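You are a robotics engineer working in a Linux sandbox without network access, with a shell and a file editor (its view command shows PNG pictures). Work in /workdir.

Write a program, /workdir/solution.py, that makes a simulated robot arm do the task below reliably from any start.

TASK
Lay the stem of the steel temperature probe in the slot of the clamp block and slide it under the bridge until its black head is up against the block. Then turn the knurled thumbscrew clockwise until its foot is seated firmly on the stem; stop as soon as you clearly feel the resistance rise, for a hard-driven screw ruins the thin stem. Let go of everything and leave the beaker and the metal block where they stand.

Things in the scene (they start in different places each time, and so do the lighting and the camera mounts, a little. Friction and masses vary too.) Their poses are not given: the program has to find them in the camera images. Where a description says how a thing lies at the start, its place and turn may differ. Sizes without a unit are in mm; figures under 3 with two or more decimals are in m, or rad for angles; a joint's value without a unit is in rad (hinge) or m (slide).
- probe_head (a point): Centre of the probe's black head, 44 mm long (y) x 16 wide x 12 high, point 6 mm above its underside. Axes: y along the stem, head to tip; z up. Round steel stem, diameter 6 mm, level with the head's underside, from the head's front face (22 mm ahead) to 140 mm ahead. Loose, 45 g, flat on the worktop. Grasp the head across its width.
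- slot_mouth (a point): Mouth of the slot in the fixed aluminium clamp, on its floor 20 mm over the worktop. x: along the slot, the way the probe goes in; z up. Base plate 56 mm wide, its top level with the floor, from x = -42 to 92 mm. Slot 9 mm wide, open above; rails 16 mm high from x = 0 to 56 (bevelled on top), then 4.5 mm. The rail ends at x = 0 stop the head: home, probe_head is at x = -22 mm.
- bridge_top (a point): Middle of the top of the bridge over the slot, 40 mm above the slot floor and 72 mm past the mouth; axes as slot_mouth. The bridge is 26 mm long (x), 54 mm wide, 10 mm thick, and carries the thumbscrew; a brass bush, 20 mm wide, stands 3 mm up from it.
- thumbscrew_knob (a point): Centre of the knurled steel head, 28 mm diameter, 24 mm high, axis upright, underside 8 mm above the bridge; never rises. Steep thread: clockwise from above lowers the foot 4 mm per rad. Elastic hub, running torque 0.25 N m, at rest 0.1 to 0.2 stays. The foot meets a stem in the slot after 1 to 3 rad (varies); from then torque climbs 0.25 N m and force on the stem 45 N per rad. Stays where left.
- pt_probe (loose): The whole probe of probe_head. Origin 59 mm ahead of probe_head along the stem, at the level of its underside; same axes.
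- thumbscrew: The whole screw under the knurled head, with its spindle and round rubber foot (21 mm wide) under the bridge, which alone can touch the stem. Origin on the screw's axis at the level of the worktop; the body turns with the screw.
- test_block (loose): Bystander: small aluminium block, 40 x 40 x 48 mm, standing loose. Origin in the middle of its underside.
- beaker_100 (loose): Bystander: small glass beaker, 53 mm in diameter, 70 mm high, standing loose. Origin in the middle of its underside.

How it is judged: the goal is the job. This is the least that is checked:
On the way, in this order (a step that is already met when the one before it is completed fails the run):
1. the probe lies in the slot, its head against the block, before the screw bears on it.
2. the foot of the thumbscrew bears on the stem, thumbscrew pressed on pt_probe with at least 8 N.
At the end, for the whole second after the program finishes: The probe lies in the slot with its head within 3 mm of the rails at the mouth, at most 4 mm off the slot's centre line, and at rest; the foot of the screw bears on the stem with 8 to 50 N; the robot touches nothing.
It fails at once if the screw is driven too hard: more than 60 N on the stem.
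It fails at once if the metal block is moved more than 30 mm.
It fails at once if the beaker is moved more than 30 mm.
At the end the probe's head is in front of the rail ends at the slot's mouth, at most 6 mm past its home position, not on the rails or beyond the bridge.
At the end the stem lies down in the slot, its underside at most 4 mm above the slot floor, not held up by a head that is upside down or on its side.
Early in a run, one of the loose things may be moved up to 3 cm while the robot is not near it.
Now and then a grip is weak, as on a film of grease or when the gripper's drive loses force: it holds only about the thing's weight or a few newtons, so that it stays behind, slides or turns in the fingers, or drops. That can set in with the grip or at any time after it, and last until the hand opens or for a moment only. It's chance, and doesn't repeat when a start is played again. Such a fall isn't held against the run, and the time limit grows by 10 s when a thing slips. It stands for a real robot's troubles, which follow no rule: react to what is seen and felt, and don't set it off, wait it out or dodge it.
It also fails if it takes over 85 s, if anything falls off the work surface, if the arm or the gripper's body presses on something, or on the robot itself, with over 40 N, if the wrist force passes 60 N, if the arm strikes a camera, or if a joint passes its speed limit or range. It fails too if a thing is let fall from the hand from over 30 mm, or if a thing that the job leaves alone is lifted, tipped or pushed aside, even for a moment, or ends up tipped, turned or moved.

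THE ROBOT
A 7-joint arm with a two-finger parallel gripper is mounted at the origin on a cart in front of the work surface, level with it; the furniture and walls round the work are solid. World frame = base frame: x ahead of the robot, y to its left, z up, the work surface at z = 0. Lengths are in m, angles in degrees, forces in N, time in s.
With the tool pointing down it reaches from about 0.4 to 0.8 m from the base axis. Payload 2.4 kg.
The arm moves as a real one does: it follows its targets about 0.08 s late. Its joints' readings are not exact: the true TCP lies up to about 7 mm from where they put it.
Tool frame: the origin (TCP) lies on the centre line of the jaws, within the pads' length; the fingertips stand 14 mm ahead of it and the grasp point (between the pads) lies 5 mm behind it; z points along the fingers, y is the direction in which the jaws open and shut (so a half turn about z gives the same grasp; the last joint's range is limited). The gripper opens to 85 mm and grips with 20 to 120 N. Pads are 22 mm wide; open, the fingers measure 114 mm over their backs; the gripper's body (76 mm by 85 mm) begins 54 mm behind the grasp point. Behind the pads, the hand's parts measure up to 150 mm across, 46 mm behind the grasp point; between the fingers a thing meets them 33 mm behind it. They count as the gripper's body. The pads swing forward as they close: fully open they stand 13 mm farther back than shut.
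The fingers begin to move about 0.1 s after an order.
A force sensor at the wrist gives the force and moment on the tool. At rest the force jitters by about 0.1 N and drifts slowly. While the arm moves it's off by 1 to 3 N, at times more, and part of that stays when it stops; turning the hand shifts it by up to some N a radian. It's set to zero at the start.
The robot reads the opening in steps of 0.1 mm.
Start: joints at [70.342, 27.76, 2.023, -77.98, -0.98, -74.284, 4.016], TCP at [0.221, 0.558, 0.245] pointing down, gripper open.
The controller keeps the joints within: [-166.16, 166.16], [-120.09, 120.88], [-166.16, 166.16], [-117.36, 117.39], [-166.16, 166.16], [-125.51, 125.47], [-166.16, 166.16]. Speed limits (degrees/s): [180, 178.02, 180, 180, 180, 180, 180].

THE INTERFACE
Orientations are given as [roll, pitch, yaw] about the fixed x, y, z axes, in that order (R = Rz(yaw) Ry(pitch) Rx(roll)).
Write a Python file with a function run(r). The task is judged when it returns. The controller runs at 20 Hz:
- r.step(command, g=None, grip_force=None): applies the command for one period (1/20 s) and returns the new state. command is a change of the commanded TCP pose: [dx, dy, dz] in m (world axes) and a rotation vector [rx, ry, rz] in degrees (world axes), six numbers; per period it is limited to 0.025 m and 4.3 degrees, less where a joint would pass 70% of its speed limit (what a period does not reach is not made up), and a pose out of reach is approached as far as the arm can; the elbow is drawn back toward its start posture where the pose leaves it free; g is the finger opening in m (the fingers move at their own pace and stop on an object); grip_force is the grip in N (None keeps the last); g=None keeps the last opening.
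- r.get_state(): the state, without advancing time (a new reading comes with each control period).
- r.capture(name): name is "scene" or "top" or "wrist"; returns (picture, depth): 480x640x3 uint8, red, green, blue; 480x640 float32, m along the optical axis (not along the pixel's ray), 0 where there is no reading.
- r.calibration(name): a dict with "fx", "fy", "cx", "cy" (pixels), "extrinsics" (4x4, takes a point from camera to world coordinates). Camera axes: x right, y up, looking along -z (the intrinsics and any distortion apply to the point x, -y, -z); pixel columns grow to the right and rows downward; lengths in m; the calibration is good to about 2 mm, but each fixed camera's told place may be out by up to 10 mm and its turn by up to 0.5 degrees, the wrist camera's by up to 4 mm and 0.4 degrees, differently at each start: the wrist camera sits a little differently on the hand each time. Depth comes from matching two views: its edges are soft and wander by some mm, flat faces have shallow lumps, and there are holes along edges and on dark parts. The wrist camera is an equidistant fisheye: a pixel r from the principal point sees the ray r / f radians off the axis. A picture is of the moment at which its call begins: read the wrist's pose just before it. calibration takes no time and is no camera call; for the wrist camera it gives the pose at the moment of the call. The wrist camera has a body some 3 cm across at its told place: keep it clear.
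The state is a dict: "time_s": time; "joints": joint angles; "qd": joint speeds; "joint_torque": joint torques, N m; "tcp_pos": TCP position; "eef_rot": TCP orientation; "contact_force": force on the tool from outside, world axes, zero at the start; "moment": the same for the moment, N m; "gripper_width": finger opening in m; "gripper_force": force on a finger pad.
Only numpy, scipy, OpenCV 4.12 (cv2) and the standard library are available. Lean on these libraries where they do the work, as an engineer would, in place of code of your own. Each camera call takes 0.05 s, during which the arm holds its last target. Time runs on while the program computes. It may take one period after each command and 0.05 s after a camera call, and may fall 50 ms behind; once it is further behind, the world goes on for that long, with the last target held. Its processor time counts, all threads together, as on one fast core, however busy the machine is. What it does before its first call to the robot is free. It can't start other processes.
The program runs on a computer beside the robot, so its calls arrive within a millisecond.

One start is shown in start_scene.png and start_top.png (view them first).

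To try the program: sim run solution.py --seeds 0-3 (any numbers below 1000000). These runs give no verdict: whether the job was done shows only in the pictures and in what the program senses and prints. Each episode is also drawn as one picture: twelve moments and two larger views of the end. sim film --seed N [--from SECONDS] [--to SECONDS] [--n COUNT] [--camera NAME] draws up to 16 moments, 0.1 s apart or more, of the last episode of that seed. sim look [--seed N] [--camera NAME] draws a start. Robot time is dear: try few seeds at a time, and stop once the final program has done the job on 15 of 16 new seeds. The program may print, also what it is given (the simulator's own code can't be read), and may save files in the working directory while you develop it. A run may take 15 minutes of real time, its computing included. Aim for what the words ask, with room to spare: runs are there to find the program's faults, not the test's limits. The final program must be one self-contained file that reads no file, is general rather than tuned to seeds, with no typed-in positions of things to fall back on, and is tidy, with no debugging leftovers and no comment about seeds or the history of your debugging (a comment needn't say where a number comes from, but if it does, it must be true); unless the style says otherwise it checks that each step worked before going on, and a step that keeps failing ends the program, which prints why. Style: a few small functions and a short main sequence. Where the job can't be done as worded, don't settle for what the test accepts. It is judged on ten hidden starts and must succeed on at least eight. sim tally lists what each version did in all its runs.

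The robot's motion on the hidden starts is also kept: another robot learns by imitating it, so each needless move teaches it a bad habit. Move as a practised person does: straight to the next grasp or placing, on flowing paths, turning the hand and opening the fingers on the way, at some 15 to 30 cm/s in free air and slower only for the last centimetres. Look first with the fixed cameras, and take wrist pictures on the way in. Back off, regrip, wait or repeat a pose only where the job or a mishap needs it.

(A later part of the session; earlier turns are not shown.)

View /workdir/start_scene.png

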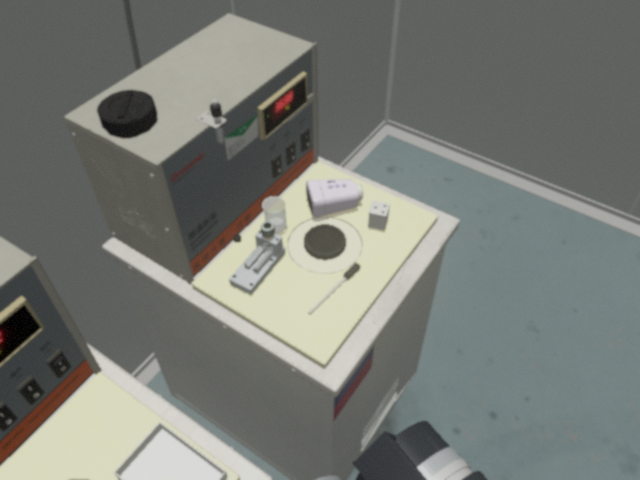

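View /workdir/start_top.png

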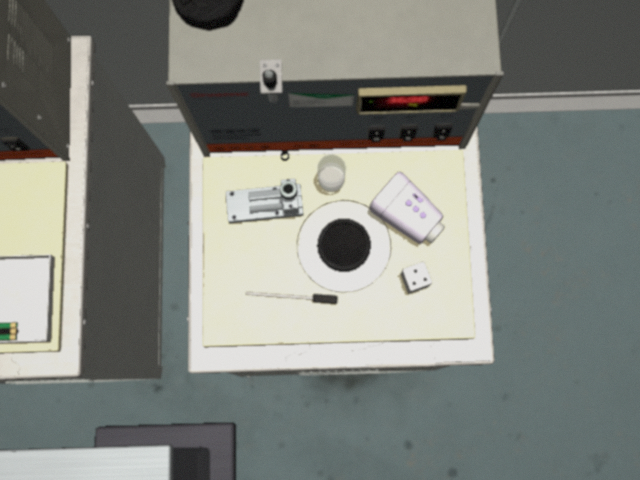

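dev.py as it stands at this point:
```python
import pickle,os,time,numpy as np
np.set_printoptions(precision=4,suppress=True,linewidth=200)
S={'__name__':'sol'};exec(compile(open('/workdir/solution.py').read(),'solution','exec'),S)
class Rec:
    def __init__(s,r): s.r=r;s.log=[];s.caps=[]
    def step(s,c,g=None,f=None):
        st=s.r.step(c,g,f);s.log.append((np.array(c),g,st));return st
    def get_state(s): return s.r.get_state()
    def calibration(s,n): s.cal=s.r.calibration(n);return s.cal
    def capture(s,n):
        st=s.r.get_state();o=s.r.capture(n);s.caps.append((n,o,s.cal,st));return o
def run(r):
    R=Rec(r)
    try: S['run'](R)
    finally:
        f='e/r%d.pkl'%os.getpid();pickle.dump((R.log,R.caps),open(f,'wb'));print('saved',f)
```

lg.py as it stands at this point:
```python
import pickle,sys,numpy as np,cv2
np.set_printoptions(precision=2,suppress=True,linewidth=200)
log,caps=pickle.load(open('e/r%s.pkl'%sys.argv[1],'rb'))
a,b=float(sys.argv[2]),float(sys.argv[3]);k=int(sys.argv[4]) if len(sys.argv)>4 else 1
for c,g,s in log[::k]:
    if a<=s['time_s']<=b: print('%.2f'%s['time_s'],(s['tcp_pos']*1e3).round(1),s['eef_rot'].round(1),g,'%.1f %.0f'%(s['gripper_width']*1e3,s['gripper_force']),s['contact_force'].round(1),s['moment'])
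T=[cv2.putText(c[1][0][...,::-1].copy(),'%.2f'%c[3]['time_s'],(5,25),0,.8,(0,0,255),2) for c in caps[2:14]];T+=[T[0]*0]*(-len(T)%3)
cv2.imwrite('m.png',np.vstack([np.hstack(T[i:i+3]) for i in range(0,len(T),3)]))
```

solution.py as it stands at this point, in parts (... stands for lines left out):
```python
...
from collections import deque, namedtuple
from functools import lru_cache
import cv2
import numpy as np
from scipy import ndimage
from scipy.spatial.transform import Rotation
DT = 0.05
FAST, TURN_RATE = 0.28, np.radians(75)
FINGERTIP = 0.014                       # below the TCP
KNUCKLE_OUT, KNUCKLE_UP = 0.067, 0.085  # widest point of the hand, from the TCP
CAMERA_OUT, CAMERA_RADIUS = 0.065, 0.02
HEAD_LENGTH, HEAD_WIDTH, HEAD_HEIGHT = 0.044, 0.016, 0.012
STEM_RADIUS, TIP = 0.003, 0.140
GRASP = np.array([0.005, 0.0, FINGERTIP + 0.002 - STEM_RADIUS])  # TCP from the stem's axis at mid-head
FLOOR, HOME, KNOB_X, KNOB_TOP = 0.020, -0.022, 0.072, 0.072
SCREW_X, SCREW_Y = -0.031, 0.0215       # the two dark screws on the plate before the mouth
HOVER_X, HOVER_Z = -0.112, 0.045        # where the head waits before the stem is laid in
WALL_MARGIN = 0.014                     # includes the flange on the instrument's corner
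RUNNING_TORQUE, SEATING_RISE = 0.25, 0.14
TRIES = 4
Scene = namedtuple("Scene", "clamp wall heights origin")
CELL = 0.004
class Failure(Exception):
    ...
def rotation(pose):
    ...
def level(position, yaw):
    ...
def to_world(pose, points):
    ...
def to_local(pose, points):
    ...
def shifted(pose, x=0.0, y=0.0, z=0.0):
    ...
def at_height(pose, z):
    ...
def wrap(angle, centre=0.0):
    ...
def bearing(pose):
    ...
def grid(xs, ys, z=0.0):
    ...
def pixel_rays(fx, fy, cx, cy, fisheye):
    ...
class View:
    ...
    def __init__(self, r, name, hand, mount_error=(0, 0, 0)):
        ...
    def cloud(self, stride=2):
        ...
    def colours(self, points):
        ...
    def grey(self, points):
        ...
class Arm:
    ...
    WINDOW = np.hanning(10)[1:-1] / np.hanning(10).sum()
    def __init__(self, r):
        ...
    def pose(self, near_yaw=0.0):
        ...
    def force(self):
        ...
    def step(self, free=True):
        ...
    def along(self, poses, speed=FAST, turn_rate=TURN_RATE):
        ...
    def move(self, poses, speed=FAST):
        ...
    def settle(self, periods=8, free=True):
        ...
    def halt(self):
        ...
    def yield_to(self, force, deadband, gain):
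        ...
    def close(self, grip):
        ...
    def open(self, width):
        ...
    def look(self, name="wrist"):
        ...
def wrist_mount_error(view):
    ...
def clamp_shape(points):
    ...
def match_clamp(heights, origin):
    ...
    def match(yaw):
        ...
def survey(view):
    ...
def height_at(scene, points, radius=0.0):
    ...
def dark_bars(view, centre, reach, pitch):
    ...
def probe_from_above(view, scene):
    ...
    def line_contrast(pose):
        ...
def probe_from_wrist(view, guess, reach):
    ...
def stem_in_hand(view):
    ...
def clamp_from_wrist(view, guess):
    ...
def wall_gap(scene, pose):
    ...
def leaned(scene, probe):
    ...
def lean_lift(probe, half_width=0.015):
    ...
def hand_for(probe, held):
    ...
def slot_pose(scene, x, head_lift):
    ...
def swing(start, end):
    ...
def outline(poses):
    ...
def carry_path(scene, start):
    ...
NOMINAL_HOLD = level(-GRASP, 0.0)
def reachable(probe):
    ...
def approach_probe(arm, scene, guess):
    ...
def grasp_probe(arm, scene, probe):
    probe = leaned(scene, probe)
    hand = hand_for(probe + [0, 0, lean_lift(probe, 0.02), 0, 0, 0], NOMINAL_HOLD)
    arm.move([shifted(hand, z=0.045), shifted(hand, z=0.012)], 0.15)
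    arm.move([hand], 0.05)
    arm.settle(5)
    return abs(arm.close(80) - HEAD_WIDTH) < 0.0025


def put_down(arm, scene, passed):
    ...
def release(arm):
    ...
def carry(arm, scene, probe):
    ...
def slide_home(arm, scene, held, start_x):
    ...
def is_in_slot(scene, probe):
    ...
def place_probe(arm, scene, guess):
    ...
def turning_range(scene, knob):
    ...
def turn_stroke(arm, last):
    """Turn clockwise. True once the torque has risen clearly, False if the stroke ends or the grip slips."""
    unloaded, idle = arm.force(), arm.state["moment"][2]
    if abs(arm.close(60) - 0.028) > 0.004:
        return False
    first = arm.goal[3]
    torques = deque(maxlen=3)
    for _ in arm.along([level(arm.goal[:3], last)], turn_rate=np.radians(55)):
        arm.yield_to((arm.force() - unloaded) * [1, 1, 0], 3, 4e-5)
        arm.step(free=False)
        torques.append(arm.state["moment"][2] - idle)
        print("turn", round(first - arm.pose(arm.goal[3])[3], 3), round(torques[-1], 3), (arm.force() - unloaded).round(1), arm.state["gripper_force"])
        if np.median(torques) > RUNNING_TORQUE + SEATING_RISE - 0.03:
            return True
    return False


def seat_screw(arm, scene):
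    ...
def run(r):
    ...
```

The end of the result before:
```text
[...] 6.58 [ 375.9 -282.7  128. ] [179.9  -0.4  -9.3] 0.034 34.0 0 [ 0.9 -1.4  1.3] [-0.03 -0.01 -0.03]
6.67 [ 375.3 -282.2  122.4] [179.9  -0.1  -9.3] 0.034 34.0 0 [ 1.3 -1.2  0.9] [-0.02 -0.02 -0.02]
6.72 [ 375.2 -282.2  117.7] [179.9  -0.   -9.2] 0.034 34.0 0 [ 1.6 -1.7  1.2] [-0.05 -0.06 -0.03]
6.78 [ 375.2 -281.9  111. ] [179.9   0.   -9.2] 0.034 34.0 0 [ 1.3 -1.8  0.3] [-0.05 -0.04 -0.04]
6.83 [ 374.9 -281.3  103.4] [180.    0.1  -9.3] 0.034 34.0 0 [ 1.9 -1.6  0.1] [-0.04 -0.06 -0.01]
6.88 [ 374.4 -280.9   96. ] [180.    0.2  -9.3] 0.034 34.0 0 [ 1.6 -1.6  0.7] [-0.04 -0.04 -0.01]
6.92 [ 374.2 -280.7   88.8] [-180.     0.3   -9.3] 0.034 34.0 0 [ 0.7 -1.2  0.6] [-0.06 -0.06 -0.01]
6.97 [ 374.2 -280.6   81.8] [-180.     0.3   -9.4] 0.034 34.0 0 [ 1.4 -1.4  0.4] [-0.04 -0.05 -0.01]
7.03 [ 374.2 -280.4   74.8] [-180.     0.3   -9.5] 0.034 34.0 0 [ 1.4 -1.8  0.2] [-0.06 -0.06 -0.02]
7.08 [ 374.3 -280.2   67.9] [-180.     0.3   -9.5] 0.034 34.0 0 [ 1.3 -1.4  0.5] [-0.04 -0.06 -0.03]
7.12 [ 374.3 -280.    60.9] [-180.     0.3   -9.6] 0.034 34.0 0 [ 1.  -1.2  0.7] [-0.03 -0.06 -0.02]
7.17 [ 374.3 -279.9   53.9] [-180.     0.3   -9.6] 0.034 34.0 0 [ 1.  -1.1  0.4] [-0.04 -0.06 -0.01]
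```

```bash
cd /workdir; sed -i 's/return abs(arm.close(80) - HEAD_WIDTH) < 0.0025/return HEAD_WIDTH - 0.006 < arm.close(50) < HEAD_WIDTH + 0.002/; s/if abs(arm.close(60) - 0.028) > 0.004:/if not 0.02 < arm.close(60) < 0.032:/' solution.py; sim run dev.py --seeds 0 --film
```

```text
seed 0: ran (22.05 s, 0.1 s of it while the program computed)
  peaks (forces smoothed over 0.04 s; joint_speed as a share of its limit): {'wrist_N': 13.87, 'joint_speed': 0.48}
  printed:
    probe [ 0.3701 -0.2807  0.0031 -0.1622  0.      0.    ]
    stem [-0.22 -0.32] [  0.1 -14.3] 10
    stem [-0.45 -0.38] [  0.3 -14.3] 10
    stem [-0.28 -0.44] [ -0.  -14.3] 10
    screws 1.328622 0.04373077609306998
    clamp [ 0.5979 -0.2685  0.02   -1.7279  0.      0.    ] [ 0.5943 -0.2659  0.0185 -1.7747  0.      0.    ]
    stem [-0.28 -0.44] [ -0.  -14.3] 10
    slide [-106.2   -5.8   78.4] [0. 0. 0.] [-0.042  0.162 -0.043]
    slide [-108.5   -4.1   77.2] [-0.  -0.3 -0.2] [-0.025  0.218 -0.035]
    slide [-109.3   -2.    77.4] [0.5 0.4 0.3] [-0.061  0.149 -0.064]
    slide [-110.    -0.5   77. ] [-0.   0.6  0.4] [-0.043  0.156 -0.039]
    slide [-110.3    0.    75.6] [-0.   0.2  0.8] [-0.031  0.154 -0.046]
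    slide [-110.     0.2   73.3] [-0.4  0.5  0.5] [-0.036  0.164 -0.06 ]
    slide [-109.1    0.3   70.2] [-0.2  0.8  1. ] [-0.051  0.16  -0.03 ]
    slide [-107.5    0.1   65.8] [-0.5  0.4  1. ] [-0.046  0.158 -0.052]
    slide [-105.5   -0.2   60.3] [0.1 0.1 0.8] [-0.063  0.182 -0.033]
    slide [-103.5   -0.6   54.3] [ 0.7 -0.1  0.3] [-0.066  0.177 -0.059]
    slide [-101.9   -0.8   48.2] [-0.   0.1 -0.3] [-0.066  0.185 -0.045]
    slide [-100.4   -0.9   42.3] [0.2 0.4 0.4] [-0.078  0.191 -0.06 ]
    slide [-99.   -0.9  36.8] [ 0.9 -0.1 -0.1] [-0.08   0.181 -0.054]
    slide [-97.8  -0.9  31.8] [ 0.3 -0.1  0.1] [-0.065  0.196 -0.056]
    slide [-96.9  -0.9  27.6] [ 0.8  0.5 -0.1] [-0.08   0.183 -0.068]
    slide [-96.6  -0.8  24.1] [ 0.5  0.7 -0.1] [-0.058  0.197 -0.048]
    slide [-96.5  -0.7  21.3] [0.9 0.1 0.2] [-0.071  0.205 -0.088]
    slide [-96.5  -0.5  19.3] [0.5 0.3 0.3] [-0.057  0.2   -0.053]
    slide [-96.8  -0.2  17.6] [0.4 0.1 0.4] [-0.061  0.191 -0.042]
    slide [-97.    0.1  15.9] [0.1 0.5 0.2] [-0.068  0.182 -0.049]
    slide [-97.    0.2  14.1] [0.1 0.4 0.2] [-0.046  0.205 -0.047]
    slide [-96.5   0.1  12.3] [ 0.2  0.6 -0.1] [-0.038  0.179 -0.054]
    slide [-95.1  -0.4  10.5] [ 0.6  0.4 -0.4] [-0.037  0.205 -0.054]
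    slide [-92.8  -1.    9. ] [ 0.3  0.2 -0. ] [-0.039  0.193 -0.043]
    slide [-89.7  -1.3   8.3] [-0.3  0.5 -0. ] [-0.022  0.196 -0.032]
    slide [-86.2  -0.8   8.3] [-0.1  0.5 -0.2] [-0.059  0.18  -0.037]
    slide [-82.4  -0.1   8.6] [ 0.1 -0.  -0.3] [-0.074  0.163 -0.051]
    slide [-78.7   0.6   8.9] [0.7 0.6 0. ] [-0.085  0.16  -0.057]
    slide [-75.2   0.8   9. ] [ 0.9 -0.2 -0. ] [-0.073  0.153 -0.064]
    slide [-71.8   0.7   8.8] [0.6 0.4 0.6] [-0.067  0.154 -0.055]
    slide [-68.6   0.5   8.6] [0.7 0.1 0.3] [-0.074  0.145 -0.062]
    slide [-65.4   0.3   8.3] [0.3 0.1 0.1] [-0.077  0.144 -0.05 ]
    slide [-62.2   0.1   8. ] [0.1 0.6 0.3] [-0.077  0.147 -0.054]
    slide [-58.9   0.1   7.8] [ 0.6  0.5 -0.1] [-0.066  0.129 -0.052]
    slide [-55.5   0.    7.7] [0.2 0.4 0.2] [-0.069  0.144 -0.037]
    slide [-52.    0.1   7.6] [ 0.4  0.3 -0.2] [-0.083  0.136 -0.042]
    slide [-48.5   0.1   7.4] [0.2 0.7 0. ] [-0.07   0.111 -0.035]
    slide [-45.    0.1   7.2] [ 0.4 -0.1  0.6] [-0.067  0.135 -0.059]
    slide [-41.4   0.1   7. ] [0.2 0.4 0.5] [-0.097  0.127 -0.039]
    slide [-37.9   0.1   6.6] [0.3 0.1 0.2] [-0.083  0.122 -0.038]
    slide [-34.6   0.1   6.2] [ 0.3  0.5 -0. ] [-0.078  0.115 -0.031]
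    slide [-31.7   0.1   5.7] [0.7 1.  0.8] [-0.097  0.094 -0.051]
    slide [-29.4   0.1   5.3] [0.6 0.7 1.1] [-0.066  0.091 -0.031]
    slide [-27.9   0.2   5.1] [-0.5  0.4  3.7] [ 0.064  0.008 -0.018]
    slide [-26.9   0.4   5.1] [0.  0.5 2.3] [ 0.029  0.041 -0.028]
    slide [-26.2   0.3   5.1] [-0.5  0.4  3.1] [ 0.034 -0.001 -0.034]
    slide [-25.8   0.2   5.1] [-1.2  0.3  6.2] [ 0.189 -0.048 -0.021]
    slide [-25.4   0.3   5. ] [-1.6  0.   7.2] [ 0.236 -0.057 -0.006]
    slide [-25.    0.3   5. ] [-1.6  0.3  7.4] [ 0.245 -0.094 -0.004]
    slide [-24.5   0.3   5. ] [-1.2  0.5  5.4] [ 0.172 -0.076 -0.017]
    slide [-23.9   0.    5.1] [-0.8  0.4  3.5] [ 0.084 -0.056 -0.011]
    slide [-23.2  -0.3   5.1] [-0.5  0.6  2.7] [ 0.053  0.002 -0.026]
    slide [-22.8  -0.4   5.1] [-2.4  1.   2.2] [ 0.329 -0.155  0.047]
    slide [-22.8  -0.4   5.1] [-3.7  0.7  2.1] [ 0.613 -0.171  0.074]
    slide [-22.8  -0.4   5.1] [-5.1  0.3  2.3] [ 0.903 -0.2    0.078]
    placed (array([-23.2811,  -0.1826,   4.5411]), np.float64(0.3739401766477363))
    knob [ 0.5797 -0.3364  0.0835 -1.7747  0.      0.    ] 0.08692870681619932 [ -32.4483 -190.1246]
    turn 0.001 -0.002 [-2.9  0.3  3.8] 61.53165936470032
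    turn 0.001 -0.0 [-3.7  0.4  3.8] 61.55708312988281
    turn 0.007 -0.008 [-4.3  0.4  4.4] 61.6805899143219
    turn 0.019 0.016 [-4.1  0.   4.3] 61.70183300971985
    turn 0.039 0.045 [-4.1  0.1  4.8] 61.70717239379883
    turn 0.069 0.087 [-4.1  0.1  4.4] 61.69174790382385
    turn 0.107 0.162 [-4.2  0.6  5. ] 61.67132377624512
    turn 0.15 0.224 [-4.4  0.3  4.2] 61.672786474227905
    turn 0.196 0.254 [-4.3  0.4  4.4] 61.673104763031006
    turn 0.243 0.238 [-4.1 -0.1  3.7] 61.66994333267212
    turn 0.29 0.221 [-4.3 -0.3  3.9] 61.6319739818573
    turn 0.337 0.233 [-3.9 -0.6  3.9] 61.627267599105835
    turn 0.385 0.235 [-4.  -0.4  4.1] 61.614729166030884
    turn 0.432 0.232 [-4.2 -1.4  4.3] 61.598753929138184
    turn 0.48 0.241 [-4.1 -0.8  4. ] 61.58743500709534
    turn 0.527 0.231 [-4.2 -1.2  3.8] 61.57728552818298
    turn 0.574 0.24 [-4.4 -1.1  3.9] 61.56632423400879
    turn 0.622 0.244 [-3.8 -0.7  4. ] 61.55587434768677
    turn 0.669 0.242 [-3.8 -0.8  3.5] 61.54475212097168
    turn 0.717 0.236 [-3.8 -0.9  4. ] 61.53494954109192
    turn 0.764 0.237 [-3.7 -0.6  3.3] 61.52945637702942
    turn 0.811 0.234 [-3.6 -1.1  3.3] 61.52478575706482
    turn 0.859 0.254 [-3.4 -1.5  3.1] 61.52087330818176
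    turn 0.906 0.235 [-3.5 -1.1  3.3] 61.51693940162659
    turn 0.954 0.245 [-3.5 -1.4  3.1] 61.516005992889404
    turn 1.001 0.233 [-3.3 -2.   3.1] 61.514883041381836
    turn 1.049 0.245 [-3.7 -1.3  2.9] 61.51397109031677
    turn 1.096 0.241 [-3.6 -1.1  3.5] 61.514389514923096
    turn 1.144 0.229 [-3.5 -1.5  3. ] 61.51408553123474
    turn 1.191 0.231 [-3.8 -1.3  3.1] 61.51260495185852
    turn 1.238 0.207 [-4.  -1.7  3.2] 61.512672901153564
    turn 1.286 0.246 [-3.8 -1.5  2.8] 61.513073444366455
    turn 1.333 0.227 [-3.9 -1.7  3.2] 61.51169300079346
    turn 1.381 0.231 [-3.9 -1.6  3.4] 61.50912880897522
    turn 1.428 0.225 [-4.1 -1.5  2.7] 61.50870323181152
    turn 1.476 0.241 [-4.2 -1.8  2.7] 61.508249044418335
    turn 1.523 0.242 [-4.1 -1.7  2.8] 61.507301330566406
    turn 1.57 0.246 [-4.1 -1.8  2.6] 61.50451183319092
    turn 1.618 0.257 [-4.1 -1.8  3.2] 61.501829624176025
    turn 1.665 0.244 [-3.9 -0.9  3.2] 61.499526500701904
    turn 1.713 0.24 [-4.3 -1.1  2.7] 61.49779558181763
    turn 1.76 0.238 [-3.7 -1.6  2.6] 61.49689078330994
    turn 1.808 0.242 [-3.6 -1.1  2.6] 61.494280099868774
    turn 1.855 0.255 [-4.  -1.4  2.4] 61.49141192436218
    turn 1.903 0.238 [-3.6 -1.6  2.2] 61.491512060165405
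    turn 1.95 0.239 [-3.7 -1.4  2.9] 61.49040341377258
    turn 1.997 0.247 [-3.5 -0.8  2.9] 61.48738503456116
    turn 2.045 0.252 [-3.6 -1.4  2.8] 61.48486375808716
    turn 2.092 0.233 [-3.9 -1.6  2.2] 61.482295989990234
    turn 2.14 0.236 [-3.5 -1.3  2.6] 61.47988557815552
    turn 2.187 0.26 [-3.3 -1.6  2.2] 61.473541259765625
    turn 2.235 0.236 [-3.8 -0.8  2.5] 61.46467208862305
    turn 2.282 0.249 [-3.3 -1.   2.3] 61.45745515823364
    turn 2.329 0.26 [-3.7 -0.4  2.3] 61.447484493255615
    turn 2.377 0.253 [-3.7 -0.5  2.2] 61.433823108673096
    turn 2.424 0.262 [-3.6 -0.4  2. ] 61.42001509666443
    turn 2.472 0.259 [-3.7 -0.2  2. ] 61.404433250427246
    turn 2.519 0.243 [-3.9 -0.3  2.5] 61.391050815582275
    turn -0.0 0.004 [2.  1.1 4.9] 61.43286466598511
    turn 0.001 0.011 [2.3 1.3 5.7] 61.44234538078308
    turn 0.006 0.017 [2.2 1.6 6.4] 61.47409200668335
    turn 0.017 0.052 [1.9 1.6 6. ] 61.500688791275024
    turn 0.037 0.078 [2.2 1.5 5.5] 61.4858078956604
    turn 0.067 0.135 [2.7 1.1 5.6] 61.4629340171814
    turn 0.105 0.172 [2.4 1.2 6.1] 61.46411061286926
    turn 0.148 0.238 [2.3 2.1 6. ] 61.471688747406006
    turn 0.194 0.259 [2.1 1.8 5.5] 61.461968421936035
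    turn 0.241 0.25 [2.5 1.5 5.7] 61.48477792739868
    turn 0.288 0.227 [2.4 1.6 5.5] 61.466968059539795
    turn 0.336 0.249 [2.  0.6 5.5] 61.46197557449341
    turn 0.383 0.267 [2.1 0.9 5.7] 61.46005868911743
    turn 0.43 0.253 [2.  1.  5.7] 61.45595669746399
    turn 0.478 0.264 [1.9 0.6 5.8] 61.45300626754761
    turn 0.525 0.239 [1.8 1.  6. ] 61.4498770236969
    turn 0.573 0.266 [1.4 1.  5.5] 61.44788146018982
    turn 0.62 0.255 [1.5 1.  5.5] 61.445839405059814
    turn 0.667 0.249 [2.1 0.7 4.7] 61.443915367126465
    turn 0.715 0.257 [2.  0.7 4.8] 61.452534198760986
    turn 0.762 0.261 [1.6 1.4 5.6] 61.45511984825134
    turn 0.81 0.283 [2.  1.2 5.6] 61.458717584609985
    turn 0.857 0.299 [1.9 0.9 5.2] 61.463634967803955
    turn 0.904 0.284 [2.1 1.3 5.2] 61.470690965652466
    turn 0.952 0.316 [1.8 1.5 5.8] 61.47677421569824
    turn 0.999 0.334 [1.7 1.  5.3] 61.483179330825806
    turn 1.046 0.362 [1.2 1.  5.9] 61.490185260772705
    turn 1.094 0.371 [1.3 1.5 5.7] 61.49658679962158
    The probe is home and the thumbscrew is seated.
    saved e/r1385.pkl
seed 0 drawn, picture: /workdir/pics/film_16_0.png
1 run
```

```bash
cd /workdir; python3 lg.py 1385 5.2 6.2; python3 lg.py 1385 10.2 15 2;python3 lg.py 1385 17 22 3
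```

View /workdir/m.png

View /workdir/pics/film_16_0.png

```text
5.20 [ 375.4 -281.5   17.4] [180.   -0.1  -9.3] 0.0 34.0 0 [ 1.2 -1.7 -0.2] [-0.02 -0.06 -0.02]
5.25 [ 375.4 -281.5   17.2] [180.   -0.1  -9.3] 0.0 28.1 0 [ 1.2 -1.7  0. ] [-0.05 -0.06 -0.01]
5.30 [ 375.4 -281.5   17.1] [180.   -0.1  -9.3] 0.0 20.7 0 [ 1.3 -1.4 -0.1] [-0.04 -0.06 -0.  ]
5.35 [ 375.4 -281.5   17.2] [180.   -0.1  -9.3] 0.0 13.5 40 [-2.1  1.6 17.7] [0.43 0.53 0.01]
5.40 [ 375.5 -281.6   17.3] [180.   -0.1  -9.3] 0.0 13.2 52 [ 1.3 -0.7 13.4] [ 0.06 -0.06  0.01]
5.45 [ 375.5 -281.6   17.3] [180.   -0.1  -9.3] 0.0 13.2 52 [ 1.7 -0.3 14.3] [ 0.18 -0.14  0.01]
5.50 [ 375.5 -281.6   17.3] [180.   -0.1  -9.3] 0.0 13.2 52 [ 1.7 -0.2 13.9] [ 0.18 -0.13  0.01]
5.55 [ 375.5 -281.6   17.3] [180.   -0.1  -9.3] 0.0 13.2 51 [ 1.8 -1.3  7.2] [-0.02 -0.14 -0.01]
5.60 [ 375.4 -281.5   17.5] [-180.    -0.1   -9.4] 0.0 13.2 50 [ 1.4 -1.6 -0.8] [-0.05 -0.05 -0.  ]
5.65 [ 374.6 -280.7   18.8] [-179.9    0.    -9.4] 0.0 13.2 50 [ 1.1 -1.6 -1.1] [-0.06 -0.04 -0.02]
5.70 [ 373.6 -279.7   22.2] [-179.8    0.3   -9.3] 0.0 13.2 50 [ 1.2 -1.4 -1.5] [-0.02 -0.01 -0.01]
5.75 [ 373.  -279.4   28.7] [-179.8    0.4   -9.3] 0.0 13.2 50 [ 1.2 -1.6 -1.3] [-0.02 -0.04 -0.01]
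5.80 [ 373.1 -279.8   37.9] [-179.8    0.3   -9.3] 0.0 13.2 50 [ 1.6 -1.6 -0.9] [-0.04 -0.04 -0.  ]
5.85 [ 373.5 -280.3   48.5] [-179.8    0.2   -9.4] 0.0 13.2 50 [ 1.4 -1.9 -0.8] [-0.05 -0.03 -0.01]
5.90 [ 374.2 -280.5   59.7] [-179.9    0.1   -9.6] 0.0 13.2 50 [ 1.  -2.7  0.4] [-0.07 -0.01 -0.01]
5.95 [ 375.7 -280.2   70.5] [-179.9    0.1  -10.1] 0.0 13.2 50 [ 1.7 -1.8  0.6] [-0.07 -0.01 -0.02]
6.00 [ 378.3 -279.2   80.3] [-179.9   -0.   -11.2] 0.0 13.2 50 [ 1.3 -1.4  0.7] [-0.08  0.01 -0.03]
6.10 [ 386.2 -277.    93.1] [180.   -0.3 -13.2] 0.0 13.2 50 [ 1.5 -2.3  0.2] [-0.11 -0.02 -0.  ]
6.15 [ 389.2 -274.3   96.6] [-179.9   -0.1  -15.2] 0.0 13.2 50 [-0.2 -1.8 -0.9] [-0.07  0.04 -0.02]
6.20 [ 394.9 -270.9  101.7] [-179.9    0.1  -17.7] 0.0 13.2 50 [-0.  -1.9 -0.4] [-0.06  0.03 -0.  ]
10.25 [ 596.  -248.    37.8] [-173.7   -0.1 -101.6] 0.0 13.2 50 [0.7 2.2 1.8] [ 0.9  -0.2   0.08]
10.35 [ 596.  -248.1   37.8] [-173.8   -0.  -101.6] 0.03 13.2 50 [-0.   3.3  1. ] [1.16 0.01 0.07]
10.45 [ 595.7 -250.6   38.5] [-173.7   -0.2 -101.6] 0.03 26.5 0 [-0.4 -3.   0.1] [-0.1   0.07 -0.03]
10.55 [ 595.7 -252.    39.3] [-173.6   -0.3 -101.8] 0.03 30.0 0 [-0.2 -3.1  0. ] [-0.09  0.08 -0.04]
10.65 [ 595.4 -251.6   41.3] [-173.6   -0.2 -101.8] 0.03 30.0 0 [ 0.1 -3.4 -0.3] [-0.08  0.08 -0.04]
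10.75 [ 593.8 -250.7   49.6] [-173.8   -0.2 -101.7] 0.03 30.0 0 [-0.4 -3.7 -0.3] [-0.09  0.08 -0.04]
10.85 [ 591.9 -250.1   65.2] [-173.8   -0.2 -101.7] 0.03 30.0 0 [-0.6 -3.8 -0.7] [-0.07  0.07 -0.04]
11.00 [ 590.2 -249.6   84.9] [-173.7   -0.2 -101.7] 0.044 30.0 0 [-0.1 -3.3 -1. ] [-0.08  0.08 -0.05]
11.10 [ 587.2 -248.8   99.2] [-175.    -0.1 -101.5] 0.044 43.0 0 [-0.8 -3.5 -0.1] [-0.07  0.09 -0.04]
11.20 [ 587.5 -250.6  113.8] [-177.    -0.1  -99.9] 0.044 44.0 0 [-1.1 -2.1  0.5] [-0.07  0.05 -0.05]
11.30 [ 589.1 -256.   121.1] [-178.8   -0.1  -95.7] 0.044 44.0 0 [-0.1 -3.4  1.1] [-0.06 -0.03 -0.04]
11.40 [ 588.2 -263.8  121.4] [-179.7   -0.1  -89.4] 0.044 44.0 0 [ 0.4 -3.3 -0.4] [-0.1  -0.04 -0.04]
11.50 [ 585.8 -272.6  120.8] [-179.9    0.   -82.3] 0.044 44.0 0 [ 0.1 -3.2 -1.5] [-0.09  0.01 -0.04]
11.60 [ 584.4 -281.8  120.9] [-180.     0.   -75.2] 0.044 44.0 0 [ 0.  -2.9 -0. ] [-0.1  -0.02 -0.03]
11.70 [ 583.6 -290.9  121.8] [-180.    0.  -68.] 0.044 44.0 0 [ 0.2 -3.3  0.4] [-0.09 -0.02 -0.04]
11.80 [ 582.9 -300.   123.1] [-179.9   -0.1  -60.8] 0.044 44.0 0 [ 0.5 -2.7  0.4] [-0.09 -0.05 -0.01]
11.90 [ 582.1 -309.1  124. ] [-180.    -0.1  -53.6] 0.044 44.0 0 [ 1.3 -2.9  0. ] [-0.08 -0.04 -0.03]
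12.00 [ 581.2 -318.1  124.5] [-180.    -0.1  -46.4] 0.044 44.0 0 [ 1.3 -2.9 -0.4] [-0.08 -0.03 -0.02]
12.10 [ 580.5 -326.7  124.6] [-180.    -0.1  -39.7] 0.044 44.0 0 [ 1.1 -2.4 -0.2] [-0.09 -0.05 -0.01]
12.20 [ 579.7 -333.1  122.5] [-180.    -0.1  -35. ] 0.044 44.0 0 [ 1.1 -2.8  1.1] [-0.07 -0.03 -0.05]
12.30 [ 580.  -336.2  117. ] [-180.    -0.2  -33. ] 0.044 44.0 0 [ 0.8 -2.5  0.4] [-0.1  -0.04 -0.03]
12.40 [ 580.7 -336.1  107.7] [-179.9   -0.2  -32.5] 0.044 44.0 0 [ 0.8 -1.7 -0.2] [-0.06 -0.03 -0.02]
12.50 [ 579.7 -336.1   97.2] [180.   -0.  -32.4] 0.044 44.0 0 [ 1.  -1.6 -0.2] [-0.06 -0.04 -0.03]
12.60 [ 579.3 -335.7   88.6] [180.    0.1 -32.4] 0.044 44.0 0 [ 1.4 -1.6 -0. ] [-0.06 -0.06 -0.03]
12.70 [ 579.4 -335.4   84. ] [180.    0.1 -32.4] 0.044 44.0 0 [ 1.2 -2.2 -0.3] [-0.06 -0.04 -0.02]
12.80 [ 579.5 -335.5   83.3] [-180.     0.1  -32.4] 0.044 44.0 0 [ 1.2 -1.9  0.2] [-0.06 -0.05 -0.02]
12.90 [ 579.2 -335.7   83.3] [180.    0.1 -32.4] 0.0 44.0 0 [ 1.2 -1.9  0.1] [-0.07 -0.05 -0.02]
13.00 [ 579.6 -336.    83.9] [-180.    -0.   -32.4] 0.0 30.7 0 [ 1.3 -2.3  0.1] [-0.07 -0.04 -0.03]
13.10 [ 579.4 -336.6   84.4] [180.   -0.  -32.5] 0.0 26.2 62 [-1.6 -1.2  3.5] [ 0.21  0.42 -0.02]
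13.20 [ 579.5 -336.6   84.4] [180.   -0.  -32.5] 0.0 26.2 62 [-2.5 -1.5  4. ] [ 0.13  0.6  -0.02]
13.30 [ 579.5 -336.6   84.3] [180.   -0.  -33.5] 0.0 26.2 62 [-2.9 -1.8  4.5] [ 0.1   0.72 -0.  ]
13.40 [ 579.5 -336.6   84.3] [-180.    -0.   -36.4] 0.0 26.2 62 [-2.9 -1.7  4.6] [0.08 0.7  0.07]
13.50 [ 579.5 -336.6   84.3] [-180.   -0.  -41.] 0.0 26.2 62 [-3.1 -1.5  4.4] [0.09 0.68 0.2 ]
13.60 [ 579.4 -336.6   84.3] [180.   -0.1 -46.4] 0.0 26.2 62 [-2.9 -1.9  3.9] [0.04 0.67 0.22]
13.70 [ 579.4 -336.7   84.3] [180.   -0.1 -51.8] 0.0 26.2 62 [-2.7 -2.4  4.1] [-0.02  0.65  0.21]
13.80 [ 579.4 -336.7   84.2] [180.   -0.1 -57.2] 0.0 26.2 62 [-2.9 -3.2  4.5] [-0.07  0.66  0.21]
13.90 [ 579.3 -336.7   84.2] [180.   -0.1 -62.6] 0.0 26.2 62 [-2.9 -3.1  4. ] [-0.08  0.65  0.21]
14.00 [ 579.3 -336.7   84.2] [180.   -0.1 -68.1] 0.0 26.2 62 [-2.5 -2.6  4.2] [-0.1   0.66  0.22]
14.10 [ 579.2 -336.7   84.2] [-180.    -0.1  -73.5] 0.0 26.2 62 [-2.5 -2.8  4.2] [-0.12  0.66  0.22]
14.20 [ 579.2 -336.6   84.2] [-180.    -0.1  -78.9] 0.0 26.2 62 [-2.3 -3.   3.5] [-0.11  0.69  0.21]
14.30 [ 579.1 -336.6   84.2] [-180.    -0.1  -84.4] 0.0 26.2 62 [-2.3 -3.   3.5] [-0.12  0.68  0.22]
14.40 [ 579.1 -336.6   84.1] [-180.    -0.1  -89.8] 0.0 26.2 62 [-2.1 -3.9  3.2] [-0.11  0.72  0.21]
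14.50 [ 579.  -336.6   84.1] [-180.    -0.1  -95.2] 0.0 26.2 62 [-2.3 -2.9  3.7] [-0.08  0.74  0.22]
14.60 [ 579.  -336.6   84.1] [-180.    -0.1 -100.7] 0.0 26.2 62 [-2.6 -3.2  3.3] [-0.04  0.75  0.21]
14.70 [ 579.  -336.5   84.1] [-180.    -0.1 -106.1] 0.0 26.2 62 [-2.5 -3.4  3. ] [-0.02  0.77  0.23]
14.80 [ 578.9 -336.5   84.1] [-180.    -0.1 -111.6] 0.0 26.2 62 [-2.7 -3.4  3.6] [0.01 0.74 0.21]
14.90 [ 578.9 -336.4   84.1] [-180.    -0.1 -117. ] 0.0 26.2 62 [-3.  -3.7  2.9] [0.07 0.73 0.22]
15.00 [ 578.9 -336.4   84.1] [-179.9   -0.1 -122.4] 0.0 26.2 62 [-2.8 -3.6  2.8] [0.1  0.72 0.23]
17.00 [ 577.6 -336.8   84.1] [-180.     0.  -139.9] 0.044 44.0 0 [-1.3 -2.9  0.1] [-0.09  0.04 -0.01]
17.15 [ 577.6 -336.8   84.1] [-180.    -0.  -128.9] 0.044 44.0 0 [-1.2 -2.5  0.6] [-0.09  0.04 -0.02]
17.30 [ 577.6 -336.8   84.1] [-180.    -0.  -117.9] 0.044 44.0 0 [-1.4 -2.8  0.1] [-0.09  0.02 -0.03]
17.45 [ 577.6 -336.8   84.1] [-180.    -0.  -106.9] 0.044 44.0 0 [-0.7 -3.2 -0.5] [-0.1   0.02 -0.  ]
17.60 [ 577.6 -336.8   84.1] [-180.    -0.   -95.9] 0.044 44.0 0 [-0.1 -2.7 -0.7] [-0.1   0.01 -0.02]
17.75 [ 577.6 -336.8   84.1] [-180.   -0.  -85.] 0.044 44.0 0 [ 0.  -3.1 -0.1] [-0.09 -0.02 -0.03]
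17.90 [ 577.7 -336.7   84.1] [-179.9   -0.   -75.4] 0.044 44.0 0 [ 0.5 -2.5 -0.1] [-0.08 -0.03 -0.04]
18.05 [ 577.8 -336.7   84.1] [-179.9   -0.   -71.2] 0.044 44.0 0 [ 0.5 -2.9  0.2] [-0.09 -0.02 -0.02]
18.20 [ 576.9 -336.9   84.1] [180.   -0.  -70.7] 0.0 44.0 0 [ 0.3 -3.  -0.2] [-0.07 -0.01 -0.02]
18.35 [ 578.8 -336.5   85.1] [-179.8   -0.1  -70.6] 0.0 26.1 61 [ 0.5 -3.2 -0.5] [-0.19  0.23 -0.01]
18.50 [ 578.7 -336.5   85. ] [-179.9   -0.1  -70.7] 0.0 26.1 61 [ 2.9 -1.6  5.8] [ 0.13 -0.38 -0.01]
18.65 [ 578.7 -336.5   85. ] [-179.9   -0.1  -72.8] 0.0 26.1 61 [ 2.7 -1.3  5.6] [ 0.11 -0.35  0.05]
18.80 [ 578.7 -336.5   85. ] [-179.8   -0.1  -79.1] 0.0 26.1 61 [ 2.8 -0.8  6.1] [ 0.16 -0.31  0.21]
18.95 [ 578.7 -336.4   84.9] [-179.9   -0.1  -87.1] 0.0 26.1 61 [ 2.9 -1.2  5.6] [ 0.14 -0.26  0.2 ]
19.10 [ 578.7 -336.4   84.9] [-179.9   -0.1  -95.3] 0.0 26.1 61 [ 2.6 -1.9  5.8] [ 0.16 -0.22  0.23]
19.25 [ 578.7 -336.3   84.9] [-179.9   -0.  -103.4] 0.0 26.1 61 [ 1.9 -1.9  5.6] [ 0.2  -0.2   0.24]
19.40 [ 578.7 -336.3   84.8] [-179.9   -0.  -111.6] 0.0 26.1 61 [ 2.5 -2.1  4.9] [ 0.27 -0.18  0.23]
19.55 [ 578.7 -336.2   84.8] [-179.9    0.  -119.7] 0.0 26.1 61 [ 2.4 -1.9  5.3] [ 0.33 -0.17  0.28]
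19.70 [ 578.7 -336.2   84.9] [-179.9    0.  -127.8] 0.0 26.1 61 [ 2.3 -1.9  5.4] [ 0.39 -0.17  0.31]
19.85 [ 578.7 -336.2   84.9] [-179.9    0.1 -135.6] 0.044 26.1 62 [ 1.9 -1.3  5.8] [ 0.56 -0.2   0.36]
20.00 [ 577.9 -336.9   84.5] [-179.9   -0.  -137.1] 0.044 39.4 0 [-1.4 -2.7  0.1] [-0.09  0.05 -0.02]
20.15 [ 577.2 -336.5   83.5] [ 179.9   -0.1 -137.2] 0.044 44.0 0 [-1.1 -3.  -0.3] [-0.1   0.04 -0.03]
20.30 [ 575.7 -335.4   92.9] [ 179.7   -0.1 -137.2] 0.044 44.0 0 [-1.4 -2.4 -0.8] [-0.07  0.05 -0.02]
20.45 [ 577.4 -336.4  119.1] [ 180.     0.  -137.2] 0.044 44.0 0 [-1.6 -2.4  0.2] [-0.1   0.04 -0.03]
20.60 [ 578.5 -337.   140.7] [-179.8    0.1 -137.2] 0.044 44.0 0 [-0.7 -2.9  0.8] [-0.08  0.02 -0.02]
20.75 [ 578.2 -336.7  144.8] [-179.9    0.1 -137.2] 0.044 44.0 0 [-1.5 -2.6 -0.4] [-0.1   0.03 -0.03]
```

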